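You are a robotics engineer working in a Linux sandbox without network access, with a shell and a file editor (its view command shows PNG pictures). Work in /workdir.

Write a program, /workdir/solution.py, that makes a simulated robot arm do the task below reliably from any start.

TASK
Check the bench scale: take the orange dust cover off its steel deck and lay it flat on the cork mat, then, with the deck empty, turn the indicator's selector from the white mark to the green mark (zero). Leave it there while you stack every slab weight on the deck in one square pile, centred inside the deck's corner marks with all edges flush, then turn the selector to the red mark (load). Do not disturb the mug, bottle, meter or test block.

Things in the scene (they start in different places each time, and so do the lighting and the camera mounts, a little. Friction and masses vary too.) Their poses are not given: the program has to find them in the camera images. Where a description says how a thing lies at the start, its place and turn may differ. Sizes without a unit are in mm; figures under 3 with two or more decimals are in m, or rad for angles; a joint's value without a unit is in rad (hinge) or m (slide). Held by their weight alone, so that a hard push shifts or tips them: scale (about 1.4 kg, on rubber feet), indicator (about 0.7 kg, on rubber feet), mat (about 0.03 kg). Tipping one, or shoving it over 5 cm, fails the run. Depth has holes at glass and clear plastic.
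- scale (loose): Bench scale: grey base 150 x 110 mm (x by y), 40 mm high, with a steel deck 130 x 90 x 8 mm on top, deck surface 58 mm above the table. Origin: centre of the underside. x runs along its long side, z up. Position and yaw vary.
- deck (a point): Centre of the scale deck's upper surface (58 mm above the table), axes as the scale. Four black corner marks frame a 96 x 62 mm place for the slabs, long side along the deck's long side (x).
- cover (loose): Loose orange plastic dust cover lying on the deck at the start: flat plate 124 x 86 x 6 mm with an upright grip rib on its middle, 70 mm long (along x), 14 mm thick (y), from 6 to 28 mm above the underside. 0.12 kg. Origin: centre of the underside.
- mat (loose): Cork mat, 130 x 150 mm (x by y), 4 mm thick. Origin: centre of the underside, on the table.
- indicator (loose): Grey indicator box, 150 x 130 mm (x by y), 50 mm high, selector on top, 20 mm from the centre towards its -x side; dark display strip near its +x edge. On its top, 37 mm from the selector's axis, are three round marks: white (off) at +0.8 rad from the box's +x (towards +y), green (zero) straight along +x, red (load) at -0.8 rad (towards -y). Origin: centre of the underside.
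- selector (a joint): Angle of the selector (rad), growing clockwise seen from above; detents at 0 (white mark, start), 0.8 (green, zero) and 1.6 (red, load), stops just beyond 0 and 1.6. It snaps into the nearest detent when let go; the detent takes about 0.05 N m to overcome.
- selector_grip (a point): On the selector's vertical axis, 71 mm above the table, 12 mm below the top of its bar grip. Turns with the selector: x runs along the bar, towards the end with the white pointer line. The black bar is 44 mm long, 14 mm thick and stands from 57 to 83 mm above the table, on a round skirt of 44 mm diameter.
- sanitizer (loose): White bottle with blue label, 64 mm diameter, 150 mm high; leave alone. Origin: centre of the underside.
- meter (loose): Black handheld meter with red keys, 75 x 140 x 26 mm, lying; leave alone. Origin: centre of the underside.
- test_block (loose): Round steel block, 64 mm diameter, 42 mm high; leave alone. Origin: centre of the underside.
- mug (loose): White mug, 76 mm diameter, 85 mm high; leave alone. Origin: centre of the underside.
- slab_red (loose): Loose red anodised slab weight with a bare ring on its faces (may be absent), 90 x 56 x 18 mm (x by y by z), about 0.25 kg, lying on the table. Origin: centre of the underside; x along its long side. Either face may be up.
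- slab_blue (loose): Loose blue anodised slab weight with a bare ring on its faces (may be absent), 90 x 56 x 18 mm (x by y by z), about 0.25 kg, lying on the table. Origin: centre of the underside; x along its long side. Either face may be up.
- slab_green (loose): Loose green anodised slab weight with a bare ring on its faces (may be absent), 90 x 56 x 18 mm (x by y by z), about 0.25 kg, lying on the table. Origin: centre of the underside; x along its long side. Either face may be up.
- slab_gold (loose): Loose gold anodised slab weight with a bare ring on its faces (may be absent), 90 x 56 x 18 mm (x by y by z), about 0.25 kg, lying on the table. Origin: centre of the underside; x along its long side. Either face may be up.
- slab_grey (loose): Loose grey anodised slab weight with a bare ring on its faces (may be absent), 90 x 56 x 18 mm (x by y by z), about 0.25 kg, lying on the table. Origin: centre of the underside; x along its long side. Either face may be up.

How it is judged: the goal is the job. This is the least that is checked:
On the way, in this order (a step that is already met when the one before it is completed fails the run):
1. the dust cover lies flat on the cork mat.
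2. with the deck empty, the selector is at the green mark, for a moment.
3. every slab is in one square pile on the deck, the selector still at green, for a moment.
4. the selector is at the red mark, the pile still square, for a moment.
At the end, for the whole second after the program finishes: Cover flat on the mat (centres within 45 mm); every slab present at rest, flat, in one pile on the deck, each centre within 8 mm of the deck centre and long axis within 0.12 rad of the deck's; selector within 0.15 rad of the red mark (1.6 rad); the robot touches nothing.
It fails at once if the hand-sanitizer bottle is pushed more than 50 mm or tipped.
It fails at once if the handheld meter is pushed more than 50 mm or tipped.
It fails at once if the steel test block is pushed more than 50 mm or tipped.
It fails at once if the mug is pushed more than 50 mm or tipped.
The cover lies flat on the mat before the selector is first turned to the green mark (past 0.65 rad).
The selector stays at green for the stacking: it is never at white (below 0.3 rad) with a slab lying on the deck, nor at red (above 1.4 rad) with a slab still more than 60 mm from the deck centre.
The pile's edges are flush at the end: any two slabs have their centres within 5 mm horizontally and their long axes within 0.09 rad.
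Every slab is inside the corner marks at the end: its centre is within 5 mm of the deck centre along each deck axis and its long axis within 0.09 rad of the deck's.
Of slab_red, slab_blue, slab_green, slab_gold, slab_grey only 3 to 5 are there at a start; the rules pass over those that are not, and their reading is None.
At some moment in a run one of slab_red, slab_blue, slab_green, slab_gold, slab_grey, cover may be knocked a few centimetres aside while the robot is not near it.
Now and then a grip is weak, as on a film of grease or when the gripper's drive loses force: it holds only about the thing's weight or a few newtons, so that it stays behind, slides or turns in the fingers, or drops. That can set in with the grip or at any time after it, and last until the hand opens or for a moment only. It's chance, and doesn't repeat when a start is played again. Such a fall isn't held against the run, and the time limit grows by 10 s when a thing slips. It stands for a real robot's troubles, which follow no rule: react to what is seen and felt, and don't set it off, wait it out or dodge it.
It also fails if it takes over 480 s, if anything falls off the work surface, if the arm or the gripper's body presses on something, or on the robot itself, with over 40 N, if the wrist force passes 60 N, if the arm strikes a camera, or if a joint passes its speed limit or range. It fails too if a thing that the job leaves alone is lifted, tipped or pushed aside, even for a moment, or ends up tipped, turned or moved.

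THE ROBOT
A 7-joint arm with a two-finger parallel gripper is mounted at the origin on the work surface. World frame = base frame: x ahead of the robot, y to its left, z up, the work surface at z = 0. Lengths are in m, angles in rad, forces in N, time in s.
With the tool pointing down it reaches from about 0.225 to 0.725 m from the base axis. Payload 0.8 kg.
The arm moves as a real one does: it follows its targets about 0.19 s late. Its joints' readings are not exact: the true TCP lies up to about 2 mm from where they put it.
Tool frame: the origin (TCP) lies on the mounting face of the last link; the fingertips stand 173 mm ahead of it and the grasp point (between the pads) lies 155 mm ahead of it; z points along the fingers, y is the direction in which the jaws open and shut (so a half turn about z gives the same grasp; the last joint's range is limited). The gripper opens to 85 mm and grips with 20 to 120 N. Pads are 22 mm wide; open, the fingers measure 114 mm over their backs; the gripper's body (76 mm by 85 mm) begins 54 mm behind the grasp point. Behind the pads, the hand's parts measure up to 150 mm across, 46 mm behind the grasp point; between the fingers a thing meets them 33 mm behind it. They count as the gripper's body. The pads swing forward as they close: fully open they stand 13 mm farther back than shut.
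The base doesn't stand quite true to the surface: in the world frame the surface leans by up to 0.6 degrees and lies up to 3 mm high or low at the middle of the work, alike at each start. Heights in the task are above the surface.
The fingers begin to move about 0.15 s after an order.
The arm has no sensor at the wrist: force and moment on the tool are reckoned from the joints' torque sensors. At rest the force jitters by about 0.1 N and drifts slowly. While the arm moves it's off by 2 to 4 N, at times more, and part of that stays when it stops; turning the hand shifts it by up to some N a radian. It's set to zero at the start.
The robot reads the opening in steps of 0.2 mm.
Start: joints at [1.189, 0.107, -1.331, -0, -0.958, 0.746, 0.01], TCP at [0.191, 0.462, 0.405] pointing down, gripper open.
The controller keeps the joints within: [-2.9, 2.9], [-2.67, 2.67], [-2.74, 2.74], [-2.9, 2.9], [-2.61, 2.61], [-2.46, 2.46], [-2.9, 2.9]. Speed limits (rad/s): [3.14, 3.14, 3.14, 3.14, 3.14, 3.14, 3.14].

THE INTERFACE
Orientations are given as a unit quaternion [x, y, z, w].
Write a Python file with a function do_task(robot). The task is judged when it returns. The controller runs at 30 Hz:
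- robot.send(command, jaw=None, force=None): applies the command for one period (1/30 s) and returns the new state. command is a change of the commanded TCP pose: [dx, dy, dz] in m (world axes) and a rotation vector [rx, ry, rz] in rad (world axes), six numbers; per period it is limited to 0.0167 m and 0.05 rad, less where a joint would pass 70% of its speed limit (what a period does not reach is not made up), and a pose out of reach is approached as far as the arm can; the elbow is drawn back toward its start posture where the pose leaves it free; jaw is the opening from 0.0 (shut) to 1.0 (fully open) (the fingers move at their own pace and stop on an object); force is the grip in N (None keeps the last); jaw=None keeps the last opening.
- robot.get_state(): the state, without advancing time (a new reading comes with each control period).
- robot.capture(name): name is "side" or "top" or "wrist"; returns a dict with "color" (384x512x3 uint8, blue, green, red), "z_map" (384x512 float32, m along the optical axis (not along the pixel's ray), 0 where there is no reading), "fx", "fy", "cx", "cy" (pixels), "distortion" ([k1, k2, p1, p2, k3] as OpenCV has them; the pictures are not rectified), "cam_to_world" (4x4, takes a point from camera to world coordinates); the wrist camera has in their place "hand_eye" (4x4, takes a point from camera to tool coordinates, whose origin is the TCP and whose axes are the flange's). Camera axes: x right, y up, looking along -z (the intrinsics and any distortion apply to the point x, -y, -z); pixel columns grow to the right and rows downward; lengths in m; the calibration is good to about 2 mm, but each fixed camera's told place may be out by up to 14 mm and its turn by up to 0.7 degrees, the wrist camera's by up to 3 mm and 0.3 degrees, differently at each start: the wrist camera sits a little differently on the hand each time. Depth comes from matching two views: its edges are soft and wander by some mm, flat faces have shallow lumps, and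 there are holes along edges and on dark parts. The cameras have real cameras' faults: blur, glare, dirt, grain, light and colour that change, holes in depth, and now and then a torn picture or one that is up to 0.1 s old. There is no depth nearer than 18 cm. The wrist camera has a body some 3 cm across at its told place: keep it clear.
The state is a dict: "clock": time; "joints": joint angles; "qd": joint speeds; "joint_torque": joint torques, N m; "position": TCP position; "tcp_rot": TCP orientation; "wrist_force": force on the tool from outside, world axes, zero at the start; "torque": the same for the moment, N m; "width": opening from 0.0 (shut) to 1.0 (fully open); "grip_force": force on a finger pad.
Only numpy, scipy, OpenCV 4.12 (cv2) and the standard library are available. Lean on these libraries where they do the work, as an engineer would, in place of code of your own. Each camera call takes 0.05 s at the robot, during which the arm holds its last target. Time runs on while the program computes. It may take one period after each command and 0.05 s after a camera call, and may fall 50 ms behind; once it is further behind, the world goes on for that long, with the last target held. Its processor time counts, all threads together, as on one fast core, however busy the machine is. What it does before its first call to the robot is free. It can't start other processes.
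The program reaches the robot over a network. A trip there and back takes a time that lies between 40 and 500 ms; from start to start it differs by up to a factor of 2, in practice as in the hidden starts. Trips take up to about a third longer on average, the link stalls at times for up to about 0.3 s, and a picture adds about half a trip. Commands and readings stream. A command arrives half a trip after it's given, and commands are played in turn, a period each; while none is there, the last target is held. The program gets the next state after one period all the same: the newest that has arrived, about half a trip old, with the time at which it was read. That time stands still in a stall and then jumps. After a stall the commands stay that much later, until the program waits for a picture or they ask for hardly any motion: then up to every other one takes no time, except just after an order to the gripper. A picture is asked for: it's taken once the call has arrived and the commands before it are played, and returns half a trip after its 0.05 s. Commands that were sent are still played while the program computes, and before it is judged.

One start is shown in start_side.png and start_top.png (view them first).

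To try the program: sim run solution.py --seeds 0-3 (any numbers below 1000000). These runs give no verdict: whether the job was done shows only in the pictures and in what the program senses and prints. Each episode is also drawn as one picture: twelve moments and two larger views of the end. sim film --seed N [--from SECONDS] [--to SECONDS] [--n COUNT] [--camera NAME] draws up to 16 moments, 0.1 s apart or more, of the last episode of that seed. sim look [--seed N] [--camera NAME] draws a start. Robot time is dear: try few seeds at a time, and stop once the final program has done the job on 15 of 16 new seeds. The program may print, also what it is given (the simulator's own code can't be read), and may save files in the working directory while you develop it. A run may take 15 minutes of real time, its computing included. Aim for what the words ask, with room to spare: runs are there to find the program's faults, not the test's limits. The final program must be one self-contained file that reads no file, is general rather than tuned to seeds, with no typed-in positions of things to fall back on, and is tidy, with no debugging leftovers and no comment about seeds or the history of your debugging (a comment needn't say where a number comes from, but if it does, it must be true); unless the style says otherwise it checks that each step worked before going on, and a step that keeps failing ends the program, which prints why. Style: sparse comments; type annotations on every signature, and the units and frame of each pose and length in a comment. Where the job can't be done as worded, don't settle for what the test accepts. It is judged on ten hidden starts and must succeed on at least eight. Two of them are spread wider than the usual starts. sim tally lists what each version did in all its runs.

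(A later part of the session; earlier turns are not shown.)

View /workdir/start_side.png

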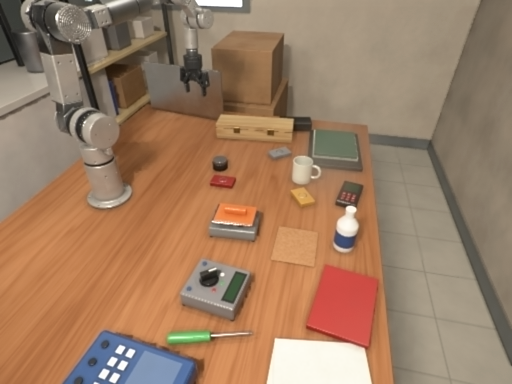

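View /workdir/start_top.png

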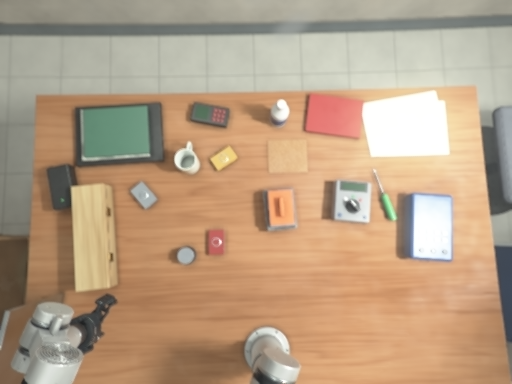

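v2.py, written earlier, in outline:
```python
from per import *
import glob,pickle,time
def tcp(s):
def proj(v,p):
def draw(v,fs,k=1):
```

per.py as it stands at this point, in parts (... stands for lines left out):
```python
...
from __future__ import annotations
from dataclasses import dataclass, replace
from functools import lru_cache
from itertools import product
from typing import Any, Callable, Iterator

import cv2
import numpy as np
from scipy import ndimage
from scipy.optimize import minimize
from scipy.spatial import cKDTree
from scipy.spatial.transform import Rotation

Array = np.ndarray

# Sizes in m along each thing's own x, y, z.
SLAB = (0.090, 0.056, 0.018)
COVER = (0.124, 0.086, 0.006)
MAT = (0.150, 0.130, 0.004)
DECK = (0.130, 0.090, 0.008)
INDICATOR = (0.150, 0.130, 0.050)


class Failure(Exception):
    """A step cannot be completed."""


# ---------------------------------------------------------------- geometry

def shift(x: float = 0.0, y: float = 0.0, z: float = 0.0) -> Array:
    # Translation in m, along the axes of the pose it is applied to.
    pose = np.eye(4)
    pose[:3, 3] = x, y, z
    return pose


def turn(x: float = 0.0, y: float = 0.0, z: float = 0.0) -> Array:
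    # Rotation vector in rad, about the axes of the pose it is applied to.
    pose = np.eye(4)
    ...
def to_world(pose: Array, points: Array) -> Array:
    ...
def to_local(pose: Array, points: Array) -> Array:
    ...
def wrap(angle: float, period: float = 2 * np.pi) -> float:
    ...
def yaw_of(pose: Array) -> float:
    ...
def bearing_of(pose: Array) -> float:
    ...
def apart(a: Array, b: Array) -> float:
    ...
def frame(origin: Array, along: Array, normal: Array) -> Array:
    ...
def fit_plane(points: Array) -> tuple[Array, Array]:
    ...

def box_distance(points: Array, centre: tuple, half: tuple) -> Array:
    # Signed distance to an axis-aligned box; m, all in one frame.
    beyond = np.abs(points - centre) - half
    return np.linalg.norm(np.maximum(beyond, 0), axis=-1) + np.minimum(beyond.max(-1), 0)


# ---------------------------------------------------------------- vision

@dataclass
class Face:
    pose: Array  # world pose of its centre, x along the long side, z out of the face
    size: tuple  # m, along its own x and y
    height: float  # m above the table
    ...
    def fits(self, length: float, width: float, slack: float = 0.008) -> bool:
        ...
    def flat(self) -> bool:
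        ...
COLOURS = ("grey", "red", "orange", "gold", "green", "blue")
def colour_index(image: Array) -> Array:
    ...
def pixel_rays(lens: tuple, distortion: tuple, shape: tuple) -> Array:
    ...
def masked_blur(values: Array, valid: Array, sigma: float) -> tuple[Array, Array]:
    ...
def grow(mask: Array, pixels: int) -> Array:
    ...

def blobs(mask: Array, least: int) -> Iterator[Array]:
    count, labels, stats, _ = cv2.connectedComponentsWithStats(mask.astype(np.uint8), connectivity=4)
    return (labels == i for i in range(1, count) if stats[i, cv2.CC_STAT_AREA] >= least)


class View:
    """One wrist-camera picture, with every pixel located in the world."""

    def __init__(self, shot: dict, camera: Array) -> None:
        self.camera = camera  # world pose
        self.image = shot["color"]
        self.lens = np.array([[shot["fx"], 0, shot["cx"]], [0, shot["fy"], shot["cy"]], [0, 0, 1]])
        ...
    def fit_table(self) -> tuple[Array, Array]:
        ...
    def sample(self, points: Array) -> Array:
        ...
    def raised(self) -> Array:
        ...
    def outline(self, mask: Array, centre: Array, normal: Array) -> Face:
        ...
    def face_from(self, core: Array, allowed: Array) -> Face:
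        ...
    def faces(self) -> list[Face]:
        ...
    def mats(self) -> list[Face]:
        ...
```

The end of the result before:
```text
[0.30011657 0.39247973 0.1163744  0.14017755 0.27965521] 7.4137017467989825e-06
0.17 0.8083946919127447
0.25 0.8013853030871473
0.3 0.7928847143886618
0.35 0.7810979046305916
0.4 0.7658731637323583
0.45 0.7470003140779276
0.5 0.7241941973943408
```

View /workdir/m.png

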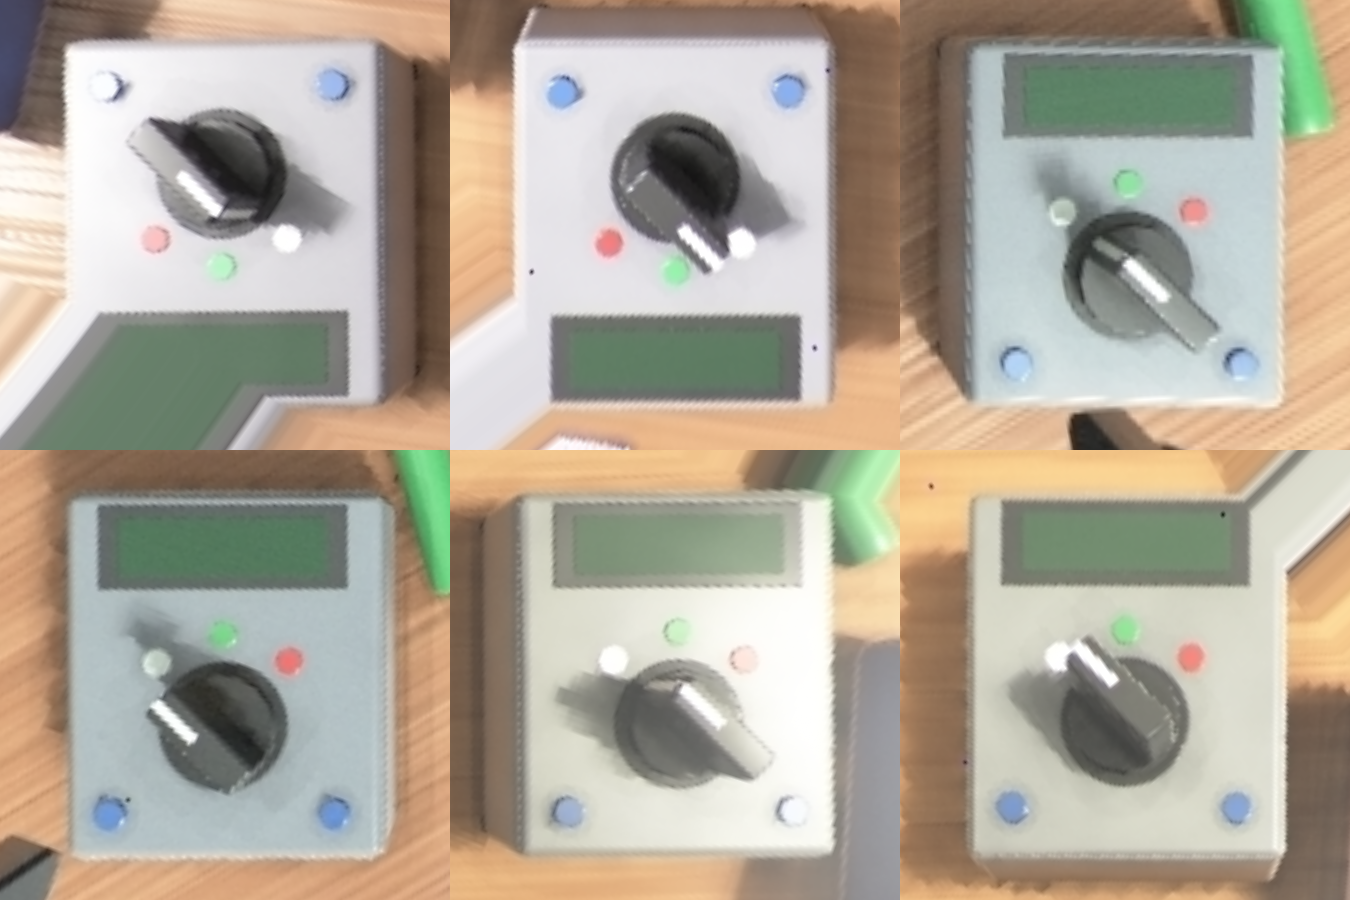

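```bash
cd /workdir; python3 - <<'E'
src=open('per.py').read()
head=src[:src.index('# ---------------------------------------------------------------- vision')]
head=head.replace("from scipy.optimize import minimize","from scipy.optimize import least_squares")
head=head.replace('''INDICATOR = (0.150, 0.130, 0.050)
''','''INDICATOR = (0.150, 0.130, 0.050)
DECK_HEIGHT = 0.058  # m above the table
RIB = 0.014  # m, thickness of the cover's rib and of the selector's bar
SELECTOR_X = -0.020  # m, the selector's axis in the indicator's frame
BAR_TOP = 0.033  # m above the indicator's top
WHITE, GREEN, RED = 0.0, 0.8, 1.6  # rad, clockwise seen from above

PERIOD = 1 / 30  # s
STROKE = 0.085  # m between the open pads
LOOK_Z = 0.35  # m, TCP z at which the fingertips pass over everything on the bench
MAX_TWIST = 2.6  # rad, of the tool's x from the direction away from the base
TRIES = 5
''')
open('solution.py','w').write(head)
E
cat >> solution.py <<'E'
def robust_solve(matrix: Array, values: Array, scale: float) -> tuple[Array, float]:
    # Linear fit that ignores outliers, and the share of values it explains; scale as values.
    guess = np.zeros(matrix.shape[1])
    for loss in ("soft_l1", "cauchy"):
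        fit = least_squares(lambda x: (matrix @ x - values) / scale, guess, lambda x: matrix / scale,
                            loss=loss, x_scale="jac")
        guess = fit.x
    return guess, float(np.mean(np.abs(fit.fun) < 2))


def grid(xs: Any, ys: Any, z: float = 0.0) -> Array:
    # Points (m) of a grid in some thing's own frame.
    return np.array([(x, y, z) for x in xs for y in ys])


def perimeter(length: float, width: float) -> tuple[Array, Array]:
    # Points (m) on the four sides of a rectangle and their outward normals, in its own frame.
    normals = np.array([[1.0, 0, 0], [-1, 0, 0], [0, 1, 0], [0, -1, 0]])[:, None]
    spots = normals + np.linspace(-0.8, 0.8, 12)[:, None] * normals[..., [1, 0, 2]]
    return spots * [length / 2, width / 2, 0], np.broadcast_to(normals, spots.shape)


def outside(points: Array, top: Array, size: tuple, margin: float) -> Array:
    # World points (m) clear by margin (m) of the box of this size whose top face has world pose top.
    return points[box_distance(to_local(top, points), (0, 0, -size[2] / 2), np.divide(size, 2)) > margin]


def thinned(points: Array) -> Array:
    # One of the world points (m) from each 3 mm cell.
    return points[np.unique(np.floor(points / 0.003) @ [1e6, 1e3, 1], return_index=True)[1]]


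# ---------------------------------------------------------------- vision

@dataclass(eq=False)
class Face:
    pose: Array  # world pose of its centre, x along the long side, z out of the face
    size: tuple  # m along its own x and y and, once the thing is known, its thickness
    height: float  # m above the table

    def fits(self, size: tuple, slack: float) -> bool:
        # size and slack: m, along the face's own axes.
        return max(abs(self.size[0] - size[0]), abs(self.size[1] - size[1])) < slack

    @property
    def flat(self) -> bool:
        return self.pose[2, 2] > np.cos(0.06)


def nearest(faces: list[Face], pose: Array, within: float) -> Face | None:
    # pose: world frame; within: m, horizontal.
    close = [face for face in faces if apart(face.pose, pose) < within]
    return min(close, key=lambda face: apart(face.pose, pose), default=None)


def distinct(faces: list[Face]) -> list[Face]:
    kept: list[Face] = []
    for face in faces:
        if nearest(kept, face.pose, SLAB[1]) is None:
            kept.append(face)
    return kept


def colour_classes(image: Array) -> Array:
    # 0 grey, 1 red, 2 orange or gold, 3 green, 4 blue.
    hue, saturation, _ = cv2.split(cv2.cvtColor(cv2.medianBlur(image, 5), cv2.COLOR_BGR2HSV))
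    return np.where(saturation < 50, 0, np.array([1, 2, 3, 4, 1])[np.digitize(hue, [8, 40, 92, 150])])


@lru_cache(maxsize=2)
def pixel_rays(lens: tuple, distortion: tuple, shape: tuple) -> Array:
    # Camera-frame point (m) of each pixel at 1 m depth.
    rows, cols = np.indices(shape, dtype=float)
    plain = cv2.undistortPointsIter(
        np.dstack([cols, rows]).reshape(-1, 1, 2), np.reshape(lens, (3, 3)), np.array(distortion),
        None, None, (cv2.TERM_CRITERIA_COUNT, 25, 0)).reshape(*shape, 2)
    return np.dstack([plain[..., 0], -plain[..., 1], -np.ones(shape)])


def masked_blur(values: Array, valid: Array, sigma: float) -> tuple[Array, Array]:
    weight = cv2.GaussianBlur(valid.astype(float), (0, 0), sigma)
    total = cv2.GaussianBlur(np.where(valid, values, 0.0).astype(float), (0, 0), sigma)
    return total / np.maximum(weight, 1e-6), weight > 0.55


def grow(mask: Array, pixels: int) -> Array:
    return cv2.dilate(mask.astype(np.uint8), np.ones((2 * pixels + 1,) * 2, np.uint8)) > 0


def blobs(mask: Array, least: int) -> Iterator[Array]:
    count, labels, stats, _ = cv2.connectedComponentsWithStats(mask.astype(np.uint8), connectivity=4)
    return (labels == i for i in range(1, count) if stats[i, cv2.CC_STAT_AREA] >= least)


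class View:
    """One wrist-camera picture, with every pixel located in the world."""

    def __init__(self, shot: dict, camera: Array) -> None:
        self.shot = shot
        self.camera = camera  # world pose
        self.image = shot["color"]
        self.lens = np.array([[shot["fx"], 0, shot["cx"]], [0, shot["fy"], shot["cy"]], [0, 0, 1]])
        self.distortion = np.asarray(shot["distortion"], float)
        raw = np.asarray(shot["z_map"], np.float32)
        depth, self.valid = masked_blur(raw, (raw > 0) & (np.abs(raw - cv2.medianBlur(raw, 5)) < 0.006), 1.0)
        rays = pixel_rays(tuple(self.lens.flat), tuple(self.distortion), raw.shape)
        self.points = to_world(camera, rays * depth[..., None])  # m, world frame
        self.ground, self.up = self.fit_table()
        self.heights = (self.points - self.ground) @ self.up  # m above the table
        normals = np.cross(cv2.Sobel(self.points, -1, 1, 0, ksize=5), cv2.Sobel(self.points, -1, 0, 1, ksize=5))
        self.normals = normals / (np.linalg.norm(normals, axis=2, keepdims=True) + 1e-12)
        sight = self.points - camera[:3, 3]
        self.facing = np.abs((sight * self.normals).sum(2)) / (np.linalg.norm(sight, axis=2) + 1e-12)
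        self.faces = self.find_faces()

    def fit_table(self) -> tuple[Array, Array]:
        # A point of the table top (m) and its normal, world frame.
        points = self.points[::4, ::4][self.valid[::4, ::4]]
        low = points[np.abs(points[:, 2]) < 0.014, 2]
        centre, normal = np.array([0, 0, np.median(low) if len(low) else 0.0]), np.array([0.0, 0.0, 1.0])
        for band in (0.006, 0.003, 0.002, 0.0015, 0.0015):  # m
            near = points[np.abs((points - centre) @ normal) < band]
            if len(near) > 300:
                centre, normal = fit_plane(near)
        return centre, normal

    def pixels(self, points: Array) -> Array:
        # Rows and columns at which points (m, world frame) appear.
        local = to_local(self.camera, points.reshape(-1, 3)) * [1, -1, -1]
        return cv2.projectPoints(local, np.zeros(3), np.zeros(3), self.lens, self.distortion)[0][:, 0, ::-1].T

    def colours(self, pose: Array, spots: Array) -> Array:
        # Colour seen at spots (m, in the frame of the world pose).
        where = self.pixels(to_world(pose, spots))
        channels = [ndimage.map_coordinates(self.image[..., k], where, float, order=1, mode="nearest")
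                    for k in range(3)]
        return np.stack(channels, -1).reshape(spots.shape)

    def relief(self, pose: Array, spots: Array) -> Array:
        # z of the surface seen at spots, NaN without a reading; m, in the frame of the world pose.
        levels = np.where(self.valid, (self.points - pose[:3, 3]) @ pose[:3, 2], np.nan)
        where = self.pixels(to_world(pose, spots))
        return ndimage.map_coordinates(levels, where, order=0, cval=np.nan).reshape(spots.shape[:-1])

    def raised(self) -> Array:
        # Points (m, world frame) of all that stands on the table.
        return thinned(self.points[self.valid & (self.facing > 0.3) & (self.heights > 0.007) & (self.heights < 0.2)])

    def outline(self, mask: Array, centre: Array, normal: Array) -> Face:
        # Rectangle round the masked pixels, in the plane through centre (m, world frame).
        plane = frame(centre, np.eye(3)[np.argmin(np.abs(normal))], normal)
        (x, y), (a, b), degrees = cv2.minAreaRect(to_local(plane, self.points[mask])[:, :2].astype(np.float32))
        pose = plane @ shift(x, y) @ turn(z=np.radians(degrees) + (np.pi / 2 if a < b else 0))
        face = Face(pose, (max(a, b), min(a, b)), float((pose[:3, 3] - self.ground) @ self.up))
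        return replace(face, pose=frame(pose[:3, 3], pose[:3, 0], self.up)) if face.flat else face

    def face_from(self, core: Array, allowed: Array) -> Face:
        centre, normal = fit_plane(self.points[core])
        mask = grow(core, 7) & allowed
        mask[mask] = np.abs((self.points[mask] - centre) @ normal) < 0.003
        return self.outline(mask | core, centre, normal)

    def find_faces(self) -> list[Face]:
        """Upward plane patches above the table; one of several colours is also split by colour."""
        even = np.linalg.norm(cv2.blur(self.normals, (5, 5)), axis=2) > 0.975
        found = []
        for core in blobs(even & (self.facing > 0.45) & self.valid & (self.heights > 0.005), 120):
            found.append(self.face_from(core, self.valid))
            if found[-1].size[1] > SLAB[1] + 0.008 or found[-1].size[0] > SLAB[0] + 0.008:
                classes = colour_classes(self.image)
                common = np.flatnonzero(np.bincount(classes[core]) > 500)
                for same in (self.valid & (classes == k) for k in common if len(common) > 1):
                    found += [self.face_from(part, same) for part in blobs(core & same, 500)]
        return [face for face in found if face.pose[2, 2] > 0.64]

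    def whole(self, face: Face, fill: float) -> bool:
        """Whether the face fills its rectangle and isn't cut off by the picture's edge or the hand."""
        span = np.linspace(-0.38, 0.38, 9)
        inner = self.relief(face.pose, grid(span * face.size[0], span * face.size[1]))
        rim = self.pixels(to_world(face.pose, perimeter(face.size[0] + 0.008, face.size[1] + 0.008)[0]))
        seen = ndimage.map_coordinates(~grow(~grow(self.valid, 12), 12), rim, order=0)
        return np.mean(np.abs(inner) < 0.003) > fill and seen.mean() > 0.9

    def edge_offsets(self, pose: Array, spots: Array, normals: Array, reach: float) -> Array:
        # Distance along each normal from its spot to the strongest edge; m, frame of the world pose.
        across = np.linspace(-reach, reach, 41)
        along = np.cross(normals, [0, 0, 1.0])[:, None, None] * np.linspace(-0.002, 0.002, 5)[:, None]
        profiles = self.colours(pose, spots[:, None, None] + normals[:, None, None] * across[:, None, None] + along)
        slopes = ndimage.gaussian_filter1d(profiles.mean(2), 0.01 / reach, axis=1, order=1, mode="nearest")
        return across[np.linalg.norm(slopes, axis=2).argmax(1)]

    def sharpened(self, face: Face) -> Face | None:
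        """The face moved so that its box's silhouette lies on the colour edges."""
        pose = face.pose
        for reach in (0.004, 0.002):  # m
            spots, normals = (part.reshape(-1, 3).copy() for part in perimeter(*face.size[:2]))
            spots[((to_local(pose, self.camera[:3, 3]) - spots) * normals).sum(1) > 0, 2] = -face.size[2]
            matrix = np.column_stack([normals[:, :2], np.cross(spots, normals)[:, 2], np.ones(len(spots))])
            (x, y, yaw, swell), share = robust_solve(matrix, self.edge_offsets(pose, spots, normals, reach), 0.0004)
            pose = pose @ shift(x, y) @ turn(z=yaw)
        return replace(face, pose=pose) if share > 0.65 and abs(swell) < 0.0015 else None

    def matching(self, size: tuple, slack: float, fill: float) -> list[Face]:
        # size and slack: m, along the thing's own axes.
        return [replace(face, size=size) for face in self.faces if face.fits(size, slack) and self.whole(face, fill)]

    def slabs(self) -> list[Face]:
        return self.matching(SLAB, 0.008, 0.75)

    def standing_slabs(self) -> list[Face]:
        sizes = (SLAB[0], SLAB[2], SLAB[1]), (SLAB[1], SLAB[2], SLAB[0])
        return [face for size in sizes for face in self.matching(size, 0.008, 0.6) if face.height > 0.75 * size[2]]

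    def covers(self) -> list[Face]:
        rib = grid(np.linspace(-0.025, 0.025, 11), [0.0], 0.022)  # m, frame of the cover's top face
        return [face for face in self.matching(COVER, 0.011, 0.45)
                if np.mean(np.abs(self.relief(face.pose, rib) - 0.022) < 0.007) > 0.5]

    def decks(self) -> list[Face]:
        return [face for face in self.matching(DECK, 0.009, 0.5) if abs(face.height - DECK_HEIGHT) < 0.003]

    def indicators(self) -> list[Face]:
        return [face for face in self.matching(INDICATOR, 0.012, 0.35) if abs(face.height - INDICATOR[2]) < 0.004]

    def mats(self) -> list[Face]:
        heights, valid = masked_blur(self.heights, self.valid, 1.5)
        band = valid & (heights > MAT[2] / 2) & (heights < MAT[2] + 0.003)
        found = [self.outline(mask, self.points[mask].mean(0), self.up)
                 for mask in blobs(grow(~grow(~band, 3), 3), 1500)]
        return [face for face in found if face.fits(MAT, 0.013) and self.whole(face, 0.7)]

    def selector(self, indicator: Face) -> tuple[Array, float] | None:
        # World pose of its axis on the indicator's top, x to the green mark, and its angle (rad).
        pose = indicator.pose
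        ends = [self.colours(pose, grid([x], np.linspace(-0.03, 0.03, 13))).mean() for x in (0.058, -0.058)]
        pose = pose @ turn(z=0 if ends[0] < ends[1] else np.pi) @ shift(SELECTOR_X)
        angles = np.linspace(0, 2 * np.pi, 48, endpoint=False)
        spokes = np.column_stack([np.cos(angles), np.sin(angles), 0 * angles])
        dial = self.edge_offsets(pose, 0.027 * spokes, spokes, 0.004)
        (x, y, _), share = robust_solve(spokes + [0, 0, 1], dial, 0.0004)
        if share > 0.5:
            pose = pose @ shift(x, y)
        settings = np.arange(WHITE - 0.3, RED + 0.3, 0.02)
        line = grid(np.linspace(0.008, 0.018, 6), [-0.0042, -0.0008, 0.0008, 0.0042], BAR_TOP)
        shades = np.array([self.colours(pose @ turn(z=GREEN - angle), line).reshape(6, 4, 3).mean((0, 2))
                           for angle in settings])
        contrast = ndimage.gaussian_filter1d(shades[:, 1:3].mean(1) - shades[:, [0, 3]].max(1), 2)
        return (pose, float(settings[contrast.argmax()])) if contrast.max() > 12 else None


# ---------------------------------------------------------------- the arm

def hand_on(surface: Array, width: float, tip_z: float) -> Array:
    # TCP world pose that, with the pads width (m) apart, has the fingertips at tip_z (m) in the surface's frame.
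    fingertips = 0.173 - 0.013 * (width / STROKE) ** 2.6
    return surface @ shift(z=tip_z + fingertips) @ turn(x=np.pi)


def twist_of(tcp: Array) -> float:
    # Turn of the last joint (rad) at this world pose.
    return wrap(yaw_of(tcp) - bearing_of(tcp))


def at_z(pose: Array, z: float) -> Array:
    # The world pose moved vertically to z (m).
    return shift(z=z - pose[2, 3]) @ pose


def hand_clearance(tcp: Array, opening: float, obstacles: Array) -> float:
    # Least gap (m) to obstacles (m, world frame) as the hand, opening m wide, comes down to world pose tcp.
    points = to_local(tcp, obstacles)
    points[:, 1] = np.abs(points[:, 1])
    pad = opening / 2
    parts = (  # m, tool frame: centre x, centre y, half x, half y, foremost z
        (0.0, pad + 0.007, 0.011, 0.007, 0.171),
        (0.0, 0.0, 0.015, pad + 0.022, 0.133),
        (0.0, 0.0, 0.020, 0.045 + 0.7 * pad, 0.120),
        (0.0, 0.0, 0.043, 0.043, 0.101),
        (0.071, 0.0, 0.020, 0.020, 0.050))
    return min(box_distance(points, (x, y, z - 0.2), (dx, dy, 0.2)).min(initial=1.0) for x, y, dx, dy, z in parts)


def path(start: Array, goal: Array, shares: Array) -> Array:
    # TCP positions (m, world frame) on the line between two world poses, bent out round the base.
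    points = start[:3, 3] + shares[:, None] * (goal[:3, 3] - start[:3, 3])
    least = min(0.28, np.linalg.norm(start[:2, 3]), np.linalg.norm(goal[:2, 3]))
    points[:, :2] *= np.maximum(1, least / np.linalg.norm(points[:, :2], axis=1, keepdims=True))
    return points


class Arm:
    def __init__(self, robot: Any) -> None:
        self.robot = robot
        self.mount = np.array(robot.capture("wrist")["hand_eye"], float)  # camera pose, tool frame
        self.state = robot.get_state()
        self.wait(lambda: False, 0.5)
        self.target = self.tcp  # commanded world pose

    @property
    def tcp(self) -> Array:
        # Measured world pose.
        return shift(*self.state["position"]) @ turn(*Rotation.from_quat(self.state["tcp_rot"]).as_rotvec())

    @property
    def opening(self) -> float:
        # m between the pads.
        return self.state["width"] * STROKE

    def wait(self, done: Callable[[], bool], timeout: float) -> bool:
        end = self.state["clock"] + timeout
        while self.state["clock"] < end:
            self.state = self.robot.send(np.zeros(6))
            if done():
                return True
        return False

    def arrived(self) -> bool:
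        error = np.linalg.inv(self.target) @ self.tcp
        return (np.linalg.norm(error[:3, 3]) < 0.0015 and np.abs(self.state["qd"]).max() < 0.012
                and Rotation.from_matrix(error[:3, :3]).magnitude() < 0.01)

    def glide(self, goal: Array, speed: float = 0.25, stop: Callable[[], bool] = lambda: False) -> bool:
        """Stream a move to world pose goal at a mean speed (m/s); False if stop cut it short."""
        ends = self.target, goal
        yaws = [bearing_of(end) + twist_of(end) for end in ends]
        tilts = [Rotation.from_matrix((end @ turn(x=np.pi) @ turn(z=-yaw))[:3, :3]).as_rotvec()
                 for end, yaw in zip(ends, yaws)]
        spin, swing, lean = yaws[1] - yaws[0], bearing_of(goal) - bearing_of(ends[0]), tilts[1] - tilts[0]
        distance = np.linalg.norm(goal[:3, 3] - ends[0][:3, 3])
        angle = np.hypot(max(abs(spin), abs(swing), abs(spin - swing)), np.linalg.norm(lean))
        duration = max(distance / speed, np.sqrt(distance * 3), angle / 0.85, np.sqrt(angle), 2 * PERIOD)
        shares = (1 - np.cos(np.linspace(0, np.pi, int(duration / PERIOD) + 2)[1:])) / 2
        for share, point in zip(shares, path(*ends, shares)):
            pose = shift(*point) @ turn(*(tilts[0] + share * lean)) @ turn(z=yaws[0] + share * spin) @ turn(x=np.pi)
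            rotation = Rotation.from_matrix(pose[:3, :3] @ self.target[:3, :3].T).as_rotvec()
            self.state = self.robot.send(np.r_[point - self.target[:3, 3], rotation])
            self.target = pose
            if stop():
                return False
        return True

    def move(self, goal: Array, speed: float = 0.25) -> None:
        """Go through free space to world pose goal (speed in m/s) and come to rest there."""
        for _ in range(3):
            self.glide(goal, speed)
            if self.wait(self.arrived, 2.0) or np.abs(self.tcp - goal)[:3, 3].max() < 0.003:
                return
            self.target = self.tcp
        raise Failure(f"the arm does not reach {goal[:3, 3].round(3)}")

    def lower(self, goal: Array, speed: float, limit: float) -> bool:
        """Descend to world pose goal (speed in m/s); False if held up first by over limit N."""
        rest = self.state["wrist_force"][2]

        def touching() -> bool:
            return self.state["wrist_force"][2] - rest > limit

        if self.glide(goal, speed, touching):
            self.wait(lambda: touching() or self.arrived(), 1.5)
        if not touching():
            return True
        self.glide(at_z(self.target, self.state["position"][2]))
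        self.wait(lambda: not touching(), 1.0)
        return False

    def rise(self, z: float = LOOK_Z) -> None:
        # z: m, world frame.
        if self.target[2, 3] < z - 0.001:
            self.glide(at_z(self.target, z))

    def set_jaw(self, opening: float, force: float | None = None) -> None:
        # opening: m between the pads.
        self.state = self.robot.send(np.zeros(6), jaw=min(opening / STROKE, 1.0), force=force)

    def open_to(self, opening: float) -> None:
        # opening: m between the pads.
        self.set_jaw(opening)
        if not self.wait(lambda: abs(self.opening - opening) < 0.003, 4.0):
            raise Failure("the gripper does not open as told")

    def grip(self, width: float, force: float) -> bool:
        """Close the fingers; True if they stop on something width m thick."""
        self.set_jaw(0.0, force)
        self.wait(lambda: self.state["grip_force"] > force / 2 or self.opening < width + 0.001, 3.0)
        self.wait(lambda: False, 0.3)
        return self.holds(width)

    def holds(self, width: float) -> bool:
        # width: m between the pads.
        return abs(self.opening - width) < 0.004

    def picture(self) -> View:
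        shot = self.robot.capture("wrist")
        self.state = self.robot.get_state()
        return View(shot, self.tcp @ self.mount)

    def look(self, thing: Array, yaw: float | None = None, z: float = LOOK_Z) -> View:
        """Picture from straight above world pose thing, with the TCP at this world yaw (rad) and z (m)."""
        yaw = bearing_of(thing) if yaw is None else yaw
        goal = shift(*thing[:2, 3], z) @ turn(z=yaw) @ turn(x=np.pi) @ shift(*-self.mount[:2, 3])
        radius = np.linalg.norm(goal[:2, 3])
        goal[:2, 3] *= np.clip(radius, 0.25, 0.71) / radius
        self.rise()
        self.set_jaw(STROKE)
        self.move(goal)
        self.open_to(STROKE)
        return self.picture()


# ---------------------------------------------------------------- the job

@dataclass
class Grasp:
    pick: Array  # TCP world pose
    place: Array  # TCP world pose
    width: float  # m between the pads when holding
    opening: float  # m between the pads on the way down
    clearance: float  # m between the hand and the nearest obstacle

    @property
    def reachable(self) -> bool:
        return max(abs(twist_of(self.pick)), abs(twist_of(self.place))) < MAX_TWIST


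def around(points: Array, pose: Array, radius: float) -> Array:
    # World points (m) within a horizontal radius (m) of the world pose.
    return points[np.linalg.norm(points[:, :2] - pose[:2, 3], axis=1) < radius]


def best_seen(views: list[View], finder: Callable[[View], list[Face]]) -> list[Face]:
    """Each thing once, from the view that looks down on it most steeply."""
    seen = [(apart(face.pose, view.camera), face) for view in views for face in finder(view)]
    return distinct([face for _, face in sorted(seen, key=lambda pair: pair[0])])


def facing_out(pose: Array) -> Array:
    # The world pose, or its half turn, whichever has x pointing away from the base.
    return pose if abs(twist_of(pose)) <= np.pi / 2 else pose @ turn(z=np.pi)


class Job:
    def __init__(self, robot: Any) -> None:
        self.arm = Arm(robot)
        views: list[View] = []
        for offset in (0.0, 0.25, -0.25):
            views += self.sweep(offset)
            found = {finder.__name__: best_seen(views, finder)
                     for finder in (View.covers, View.mats, View.indicators, View.slabs)}
            if all(found.values()) and len(found["slabs"]) >= 3:
                break
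        else:
            raise Failure(f"found only { {name: len(faces) for name, faces in found.items()} }")
        self.cover, self.mat, self.indicator = (found[name][0] for name in ("covers", "mats", "indicators"))
        self.slab_count = min(len(found["slabs"]), 5)
        self.loose = [slab.pose for slab in found["slabs"]]  # world poses at which to look for slabs
        self.deck = self.cover
        self.stacked = 0
        self.fixed = thinned(np.vstack([view.raised() for view in views]))  # m, world frame
        self.fixed = outside(self.fixed, self.cover.pose @ shift(z=0.03), (*COVER[:2], 0.025), 0.008)
        for pose in self.loose:
            self.fixed = outside(self.fixed, pose, SLAB, 0.012)
        for slab in sorted(found["slabs"], key=lambda face: apart(face.pose, self.arm.target)):
            if self.calibrate(slab):
                break
        else:
            raise Failure("the wrist camera's views do not agree")

    def sweep(self, offset: float) -> list[View]:
        # Pictures of all the table in reach, the pattern turned by offset (rad) about the base.
        stations = [(0.56, b) for b in (0.8, 0.27, -0.27, -0.8)] + [(0.40, b) for b in (-0.7, 0.0, 0.7)]
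        self.arm.rise()
        views = []
        for radius, bearing in stations:  # m from the base axis, rad about it
            self.arm.move(turn(z=bearing + offset) @ shift(radius, 0, 0.48) @ turn(x=np.pi))
            views.append(self.arm.picture())
        return views

    def calibrate(self, slab: Face) -> bool:
        """Correct the camera's mount so that two views of a slab, half a turn apart, agree."""
        told = self.arm.mount
        views = [self.arm.look(slab.pose, bearing_of(slab.pose) + side) for side in (np.pi / 2, -np.pi / 2)]
        tools = [view.camera @ np.linalg.inv(told) for view in views]
        mount = told @ turn(*(np.cross(views[0].up, views[1].up) / 2 @ views[0].camera[:3, :3]))
        centres = []
        for view in (View(view.shot, tool @ mount) for view, tool in zip(views, tools)):
            face = nearest(view.slabs(), slab.pose, 0.08)
            face = face and view.sharpened(face)
            if face is None:
                return False
            centres.append(face.pose[:3, 3])
        error = (centres[1] - centres[0]) / 2 @ tools[0][:3, :2]  # m, tool x and y
        if np.linalg.norm(error) > 0.006:
            return False
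        self.arm.mount = shift(*error) @ mount
        return True

    def obstacles(self, view: View) -> Array:
        # World points (m); the tallest things come too close to the camera to show in its depth.
        return np.vstack([view.raised(), self.fixed[self.fixed[:, 2] > 0.075]])

    def transfer(self, grasp: Grasp, obstacles: Array) -> bool:
        """Pick, carry over obstacles (m, world frame) and set down; False if the thing is lost."""
        arm = self.arm

        def lost() -> bool:
            return not arm.holds(grasp.width)

        route = cKDTree(path(grasp.pick, grasp.place, np.linspace(0, 1, 30))[:, :2])
        below = np.vstack([obstacles, self.fixed, to_world(self.slot(self.stacked), perimeter(*SLAB[:2])[0]).reshape(-1, 3)])
        carry_z = max(grasp.pick[2, 3], grasp.place[2, 3]) + 0.010
        if apart(grasp.pick, grasp.place) > 0.02:
            carry_z = max(carry_z + 0.01, below[route.query(below[:, :2])[0] < 0.09, 2].max(initial=0.02) + 0.2)

        arm.set_jaw(grasp.opening)
        above = grasp.pick @ shift(z=-0.024)
        arm.glide(at_z(above, arm.target[2, 3]))
        arm.move(above)
        arm.open_to(grasp.opening)
        held = arm.lower(grasp.pick, 0.02, 10.0) and arm.grip(grasp.width, 40.0)
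        held = held and arm.glide(at_z(grasp.pick, carry_z), 0.15, lost)
        held = held and arm.glide(at_z(grasp.place, carry_z), 0.2, lost)
        if held:
            arm.move(shift(z=0.010) @ grasp.place, 0.1)
            held = not lost()
        if held:
            arm.lower(shift(z=-0.0005) @ grasp.place, 0.006, 5.0)
        elif arm.target[2, 3] > grasp.pick[2, 3] + 0.005:
            arm.rise()
        arm.open_to(min(max(grasp.opening, arm.opening + 0.006), STROKE))
        arm.glide(arm.target @ shift(z=-0.03))
        return held

    def move_cover(self) -> None:
        """Bring the cover from wherever it is to the middle of the mat."""
        for _ in range(TRIES + 1):
            view, self.cover = self.find_cover()
            if self.cover.flat and apart(self.cover.pose, self.mat.pose) < 0.015 and self.cover.height < 0.013:
                return
            obstacles = outside(self.obstacles(view), self.cover.pose @ shift(z=0.022), (*COVER[:2], 0.028), 0.008)
            goal = self.mat.pose @ shift(z=COVER[2])
            grasps = []
            for a, b in product((0, np.pi), repeat=2):
                ends = hand_on(self.cover.pose @ turn(z=a), RIB, 0.005), hand_on(goal @ turn(z=b), RIB, 0.005)
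                grasps.append(Grasp(*ends, RIB, 0.04, min(hand_clearance(end, 0.04, obstacles) for end in ends)))
            grasp = max((g for g in grasps if g.reachable),
                        key=lambda g: min(g.clearance, 0.01) - 0.001 * (abs(twist_of(g.pick)) + abs(twist_of(g.place))))
            self.transfer(grasp, obstacles)
            self.cover = replace(self.cover, pose=self.arm.tcp)
        raise Failure("the cover does not come to lie on the mat")

    def find_cover(self) -> tuple[View, Face]:
        where = self.cover.pose
        for attempt in range(TRIES):
            view = self.arm.look(where)
            cover = nearest(view.covers(), where, 1.0)
            if cover and apart(cover.pose, where) < 0.03:
                return view, cover
            if cover is None and attempt % 2:
                cover = nearest(best_seen(self.sweep(0.05 * attempt), View.covers), where, 2.0)
            where = cover.pose if cover else where
        raise Failure("the cover is not to be seen with its rib up")

    def find_empty_deck(self) -> None:
        where = self.deck.pose
        for attempt in range(TRIES):
            view = self.arm.look(where, yaw_of(facing_out(where)) + 0.15 * attempt)
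            deck = nearest(view.decks(), where, 0.1)
            sharp = deck and apart(deck.pose, where) < 0.02 and view.sharpened(deck)
            if sharp:
                self.deck = replace(sharp, pose=facing_out(sharp.pose))
                if len(self.on_deck(view)) < 20:
                    return
            where = deck.pose if deck else where
        raise Failure("the deck is not to be seen empty")

    def on_deck(self, view: View) -> Array:
        # World points (m) of what lies on the deck.
        points = view.raised()
        return points[box_distance(to_local(self.deck.pose, points), (0, 0, 0.107), (0.075, 0.055, 0.1)) < 0]

    def slot(self, level: int) -> Array:
        # World pose of the top face of a square pile of so many slabs.
        return self.deck.pose @ shift(z=level * SLAB[2])

    def read_selector(self) -> tuple[Array, float]:
        # As View.selector: world pose of the axis, and the angle in rad.
        for attempt in range(TRIES):
            view = self.arm.look(self.indicator.pose @ turn(z=2.0 * attempt) @ shift(0.015 * attempt))
            indicator = nearest(view.indicators(), self.indicator.pose, 0.06)
            reading = indicator and view.selector(indicator)
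            if reading:
                return reading
        raise Failure("the selector cannot be read")

    def turn_selector(self, mark: float) -> None:
        # mark: rad, as the selector's angle.
        arm = self.arm
        for _ in range(TRIES + 1):
            axis, angle = self.read_selector()
            if abs(angle - mark) < 0.12:
                return
            middle = facing_out(axis @ turn(z=GREEN - (angle + mark) / 2))
            start, end = (hand_on(middle @ turn(z=side * (mark - angle) / 2), RIB, 0.014) for side in (1, -1))
            arm.set_jaw(0.04)
            arm.glide(at_z(start, LOOK_Z))
            arm.move(start @ shift(z=-0.028))
            arm.open_to(0.04)
            if arm.lower(start, 0.02, 10.0) and arm.grip(RIB, 25.0):
                arm.glide(end)
                arm.wait(arm.arrived, 1.5)
            arm.open_to(0.04)
        raise Failure(f"the selector does not stay at {mark} rad")

    def slab_grasp(self, slab: Face, goal: Array, obstacles: Array) -> Grasp:
        """The roomiest grasp that takes the slab's top face to world pose goal, past obstacles (m, world)."""
        near_pick = around(outside(obstacles, slab.pose, slab.size, 0.005), slab.pose, 0.2)
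        near_place = around(self.fixed[self.fixed[:, 2] > 0.075], goal, 0.2)
        width = slab.size[1]
        options = []
        for flip, back, along, room in product((0, np.pi), (0, np.pi), (0, 0.14, -0.14, 0.28, -0.28), (0.018, 0.012, 0.007)):
            hold = hand_on(shift(along * slab.size[0]), width, -0.0135)
            pick, place = slab.pose @ turn(z=flip) @ hold, goal @ turn(z=back) @ hold
            gap = min(hand_clearance(pick, width + room, near_pick), hand_clearance(place, width + room, near_place))
            score = min(gap, 0.006) + 0.15 * room - 0.01 * abs(along) - 0.0004 * (abs(twist_of(pick)) + back)
            options.append((score, Grasp(pick, place, width, width + room, gap)))
        return max((option for option in options if option[1].reachable), key=lambda option: option[0])[1]

    def free_spot(self, near: Array, obstacles: Array) -> Array:
        # World pose on the table, close to world pose near and well clear of obstacles (m, world).
        mat = to_world(self.mat.pose, perimeter(*MAT[:2])[0].reshape(-1, 3))
        taken = cKDTree(np.vstack([obstacles, self.fixed, mat, *(pose[:3, 3] for pose in self.loose)])[:, :2])
        spots = np.array([(r * np.cos(b), r * np.sin(b)) for r in np.arange(0.3, 0.62, 0.02)
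                          for b in np.arange(-0.9, 0.9, 0.04)])
        room = np.minimum(taken.query(spots)[0], 0.11)
        spot = spots[np.argmax(room - 0.05 * np.linalg.norm(spots - near[:2, 3], axis=1))]
        table = self.deck.pose @ shift(z=-DECK_HEIGHT)
        origin = to_world(table, to_local(table, np.r_[spot, 0]) * [1, 1, 0])
        return frame(origin, origin, table[:3, 2])

    def move_slab(self, view: View, slab: Face, level: int | None) -> None:
        """Put the slab on the pile at this level or, if None or if it isn't flat, on the table."""
        slab = view.sharpened(slab) or slab
        obstacles = self.obstacles(view)
        to_pile = level is not None and slab.flat and slab.size == SLAB
        if to_pile:
            goal = self.slot(level)
        else:
            # A slab on its edge is set down leaning past its balance, so that it falls flat.
            lean = 0.0 if slab.size == SLAB else 0.6  # rad
            foot = shift(z=np.sin(lean) * slab.size[1] / 2) @ turn(x=lean)
            goal = self.free_spot(slab.pose, obstacles) @ foot @ shift(z=slab.size[2])
        grasp = self.slab_grasp(slab, goal, obstacles)
        if grasp.clearance < 0:
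            raise Failure("there is no room for the fingers round a slab")
        if not self.transfer(grasp, obstacles):
            self.loose += [slab.pose, self.arm.tcp]
        elif not to_pile:
            self.loose.append(goal)

    def slabs_in(self, view: View) -> list[Face]:
        """All slabs in the view; a narrow face counts only where nothing else is known to be."""
        known = cKDTree(self.fixed)
        return view.slabs() + [face for face in view.standing_slabs() if known.query(face.pose[:3, 3])[0] > 0.007]

    def tidy_pile(self) -> None:
        """Count the pile, after setting its top slab straight or taking off what lies askew."""
        for _ in range(3 * TRIES):
            view = self.arm.look(self.deck.pose, yaw_of(self.deck.pose), max(LOOK_Z, self.slot(self.stacked)[2, 3] + 0.27))
            self.deck = view.sharpened(self.deck) or self.deck
            load = self.on_deck(view)
            if len(load) < 20:
                self.stacked = 0
                return
            tops = [slab for slab in self.slabs_in(view) if apart(slab.pose, self.deck.pose) < 0.11 and slab.height > 0.03]
            if not tops:
                continue
            top = max(tops, key=lambda slab: slab.height)
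            top = view.sharpened(top) or top
            level = round((top.height - DECK_HEIGHT) / SLAB[2])
            strays = outside(outside(load, top.pose, top.size, 0.005), self.slot(level), (*SLAB[:2], 0.2), 0.006)
            sound = top.flat and top.size == SLAB and 1 <= level <= self.stacked + 1 and len(strays) < 15
            skew = wrap(yaw_of(top.pose) - yaw_of(self.deck.pose), np.pi)
            if sound and apart(top.pose, self.slot(level)) < 0.002 and abs(skew) < 0.03:
                self.stacked = level
                return
            self.stacked = int(np.clip(level - 1, 0, self.stacked))
            self.move_slab(view, top, level if sound else None)
        raise Failure("the pile cannot be made square")

    def off_pile(self, view: View) -> list[Face]:
        return [slab for slab in self.slabs_in(view) if apart(slab.pose, self.deck.pose) > 0.03]

    def fetch_slab(self, where: Array) -> bool:
        """Move the slab near world pose where towards the pile; False if there is none."""
        for _ in range(3):
            view = self.arm.look(where)
            slab = nearest(self.off_pile(view), where, 0.2)
            if slab is None:
                return False
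            if apart(slab.pose, where) < 0.02:
                self.loose = [pose for pose in self.loose if apart(pose, slab.pose) > 0.04]
                self.move_slab(view, slab, self.stacked + 1)
                return True
            where = slab.pose
        return False

    def stack_slabs(self) -> None:
        self.loose.sort(key=lambda pose: -apart(pose, self.deck.pose))
        empty_sweeps = 0
        for _ in range(TRIES * self.slab_count):
            if self.stacked == 5:
                return
            if not self.loose:
                self.loose = [slab.pose for slab in best_seen(self.sweep(0.12 - 0.24 * empty_sweeps), self.off_pile)]
            if self.loose:
                if self.fetch_slab(self.loose.pop()):
                    self.tidy_pile()
            elif self.stacked >= self.slab_count:
                return
            elif empty_sweeps:
                break
            else:
                empty_sweeps += 1
        raise Failure(f"only {self.stacked} of {self.slab_count} slabs are on the pile")

    def run(self) -> None:
        self.move_cover()
        self.find_empty_deck()
        self.turn_selector(GREEN)
        self.stack_slabs()
        self.move_cover()
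        self.tidy_pile()
        self.turn_selector(RED)


def do_task(robot: Any) -> None:
    try:
        job = Job(robot)
        job.run()
        print(f"Done: cover on the mat, {job.stacked} slabs stacked, selector at red.")
    except Failure as reason:
        print(f"Stopped: {reason}.")
E
cat > devtail.py <<'E'

# ---- dev
import pickle as _pk, traceback as _tb, time as _tm
np.set_printoptions(precision=1,suppress=True,linewidth=170)
_D=dict(views=[],log=[],ev=[])
_real=do_task
class _R:
    def __init__(s,r): s.r=r
    def get_state(s): return s.r.get_state()
    def capture(s,n): return s.r.capture(n)
    def send(s,*a,**k):
        st=s.r.send(*a,**k);_D['log'].append((st['clock'],*st['position'],*st['wrist_force'],st['width'],st['grip_force']));return st
def _t(): return round(_D['log'][-1][0],1) if _D['log'] else 0
def _wrapm(cls,name,post):
    f=getattr(cls,name)
    def g(*a,**k):
        t0=_t();r=f(*a,**k);post(r,t0,*a);return r
    g.__name__=name;setattr(cls,name,g)
def _pic(v,t0,arm):
    import sys
    f=sys._getframe(2);tag=[]
    while f and len(tag)<3: tag.append(f.f_code.co_name);f=f.f_back
    _D['views'].append((_t(),tag,v.shot,v.camera))
_wrapm(Arm,'picture',_pic)
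def _low(r,t0,arm,goal,speed,lim):
    _D['ev'].append(('lower',t0,_t(),goal[2,3],speed))
    if not r: print(_t(),' contact at dz %.1f (v=%g)'%((arm.target[2,3]-goal[2,3])*1e3,speed))
_wrapm(Arm,'lower',_low)
_wrapm(Arm,'grip',lambda r,t0,arm,w,f:r or print(_t(),' GRIP FAILED',arm.opening))
_wrapm(Job,'calibrate',lambda r,t0,j,s:print(_t(),'calib',r,(j.arm.mount-_D['views'][0][2]['hand_eye'])[:3,3]*1e3,'slabs',j.slab_count))
_wrapm(Job,'transfer',lambda r,t0,j,g,*o:print(_t(),'transfer','ok' if r else 'LOST',g.pick[:3,3]*1e3,g.place[:3,3]*1e3,'open %.0f clear %.1f'%(g.opening*1e3,g.clearance*1e3)))
_wrapm(Job,'read_selector',lambda r,t0,j,*a:print(_t(),'selector %.2f'%r[1],r[0][:3,3]*1e3,'%.3f'%yaw_of(r[0])))
_wrapm(Job,'find_cover',lambda r,t0,j:print(_t(),'cover to mat %.1f h %.1f'%(apart(r[1].pose,j.mat.pose)*1e3,r[1].height*1e3)))
def _od(r,t0,j,v):
    s=[x for x in v.slabs() if x.height>.06];o=''
    if s:
        top=max(s,key=lambda x:x.height);sh=v.sharpened(top);top=sh or top
        o='top %s yaw %.3f %s'%(to_local(j.deck.pose,top.pose[:3,3])*1e3,wrap(yaw_of(top.pose)-yaw_of(j.deck.pose),np.pi),'' if sh else 'UNSHARP')
    print(_t(),'   deck',j.deck.pose[:3,3]*1e3,'%.3f'%yaw_of(j.deck.pose),o);_D['deck']=j.deck.pose
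_wrapm(Job,'on_deck',_od)
def do_task(robot):
    try: _real(_R(robot))
    except Exception: print(_tb.format_exc())
    finally:
        n='data/r_%d.pkl'%(_D['views'][0][2]['color'].sum()%100000);print(n);_pk.dump(_D,open('/workdir/'+n,'wb'))
E
cat solution.py devtail.py > dev.py
cat > off.py <<'E'
from solution import *
import glob,pickle,time
import v2
from v2 import tcp,draw,mont
E
python3 - <<'E'
from off import *
for f in sorted(glob.glob('data/p1_*')):
    d=pickle.load(open(f,'rb'));t=time.process_time()
    vs=[View(c,tcp(s)@c['hand_eye']) for c,s in d['shots']]
    for fn in (View.covers,View.mats,View.indicators,View.slabs,View.standing_slabs):
        print(fn.__name__,[len(fn(v)) for v in vs],[np.round(x.pose[:3,3]*1e3).tolist() for x in best_seen(vs,fn)])
    print(time.process_time()-t)
    for v in vs:
        for x in v.indicators(): r=v.selector(x);print(r and (r[0][:3,3],r[1]))
        print([(lambda y:y and np.round(to_local(x.pose,y.pose[:3,3])[:2]*1e3,1).tolist())(v.sharpened(x)) for x in v.slabs()])
E
```

```text
covers [0, 0, 0, 0, 0, 1, 1, 1] [[451.0, -10.0, 62.0]]
mats [0, 1, 1, 1, 1, 0, 0, 0] [[553.0, -186.0, 2.0]]
indicators [0, 0, 0, 0, 0, 0, 0, 0] []
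slabs [4, 4, 3, 1, 0, 0, 3, 2] [[482.0, 291.0, 19.0], [351.0, 379.0, 19.0], [579.0, 109.0, 18.0], [573.0, 415.0, 20.0]]
standing_slabs [0, 0, 0, 0, 0, 0, 0, 0] []
1.337856232
[[-0.0, 2.1], [-1.9, -1.3], [-1.0, -1.7], [-0.7, 0.4]]
[[1.7, 0.3], [-1.2, -0.2], [0.0, -0.3], [-1.0, 0.7]]
[[-0.3, 0.2], [-0.4, -1.2], [0.2, 1.4]]
[[0.2, -1.9]]
[]
[]
[[0.9, 1.0], [0.4, -1.1], [-0.4, 1.4]]
[[-0.0, -0.8], [-0.2, -0.2]]
covers [1, 1, 1, 0, 0, 0, 0, 1] [[526.0, 134.0, 65.0]]
mats [0, 0, 1, 0, 1, 0, 0, 0] [[660.0, -221.0, 2.0]]
indicators [0, 0, 0, 0, 1, 0, 1, 0] [[381.0, -348.0, 48.0]]
slabs [3, 5, 4, 2, 0, 1, 2, 2] [[532.0, 284.0, 20.0], [576.0, 24.0, 18.0], [357.0, 278.0, 19.0], [697.0, 110.0, 19.0], [520.0, 423.0, 20.0]]
standing_slabs [0, 0, 0, 0, 0, 0, 0, 0] []
1.251198063
[[-0.5, 0.3], [-0.4, 1.3], None]
[[-0.1, -0.4], [-0.3, -0.1], [-1.0, 1.6], [-0.9, 1.8], [0.3, -1.5]]
[[1.0, -0.7], [-0.3, -0.5], [-0.4, 0.3], [1.9, -1.5]]
[[0.6, -0.6], [0.6, 0.1]]
(array([ 0.36398653, -0.33660159,  0.04765978]), 2.7755575615628914e-16)
[]
[[0.5, -0.8]]
(array([ 0.3600669 , -0.33447977,  0.04619203]), 0.08000000000000035)
[[0.1, -0.2], [0.8, 1.2]]
[[-0.3, 0.6], [0.5, -0.1]]
covers [0, 1, 1, 0, 0, 1, 0, 0] [[510.0, -24.0, 64.0]]
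mats [0, 1, 1, 1, 1, 0, 0, 0] [[530.0, -233.0, 2.0]]
indicators [0, 0, 0, 1, 0, 0, 0, 0] [[528.0, -433.0, 47.0]]
slabs [2, 5, 3, 3, 0, 0, 1, 1] [[594.0, 208.0, 20.0], [680.0, 89.0, 19.0], [493.0, 389.0, 21.0], [500.0, 1.0, 64.0], [707.0, -48.0, 18.0]]
standing_slabs [0, 0, 0, 0, 0, 0, 0, 0] []
1.0601269599999998
[[-1.5, -1.3], [-0.1, 1.0]]
[[-1.3, -0.8], [-1.6, 0.1], [0.7, -0.3], [-0.7, 0.4], None]
[[-0.7, -0.5], [-0.5, 0.5], [0.9, 0.2]]
(array([ 0.50789493, -0.43382775,  0.04687575]), 0.04000000000000031)
[[-1.2, 1.3], [1.3, -1.7], [1.5, 0.7]]
[]
[]
[[1.1, 1.2]]
[[-1.0, -0.5]]
```

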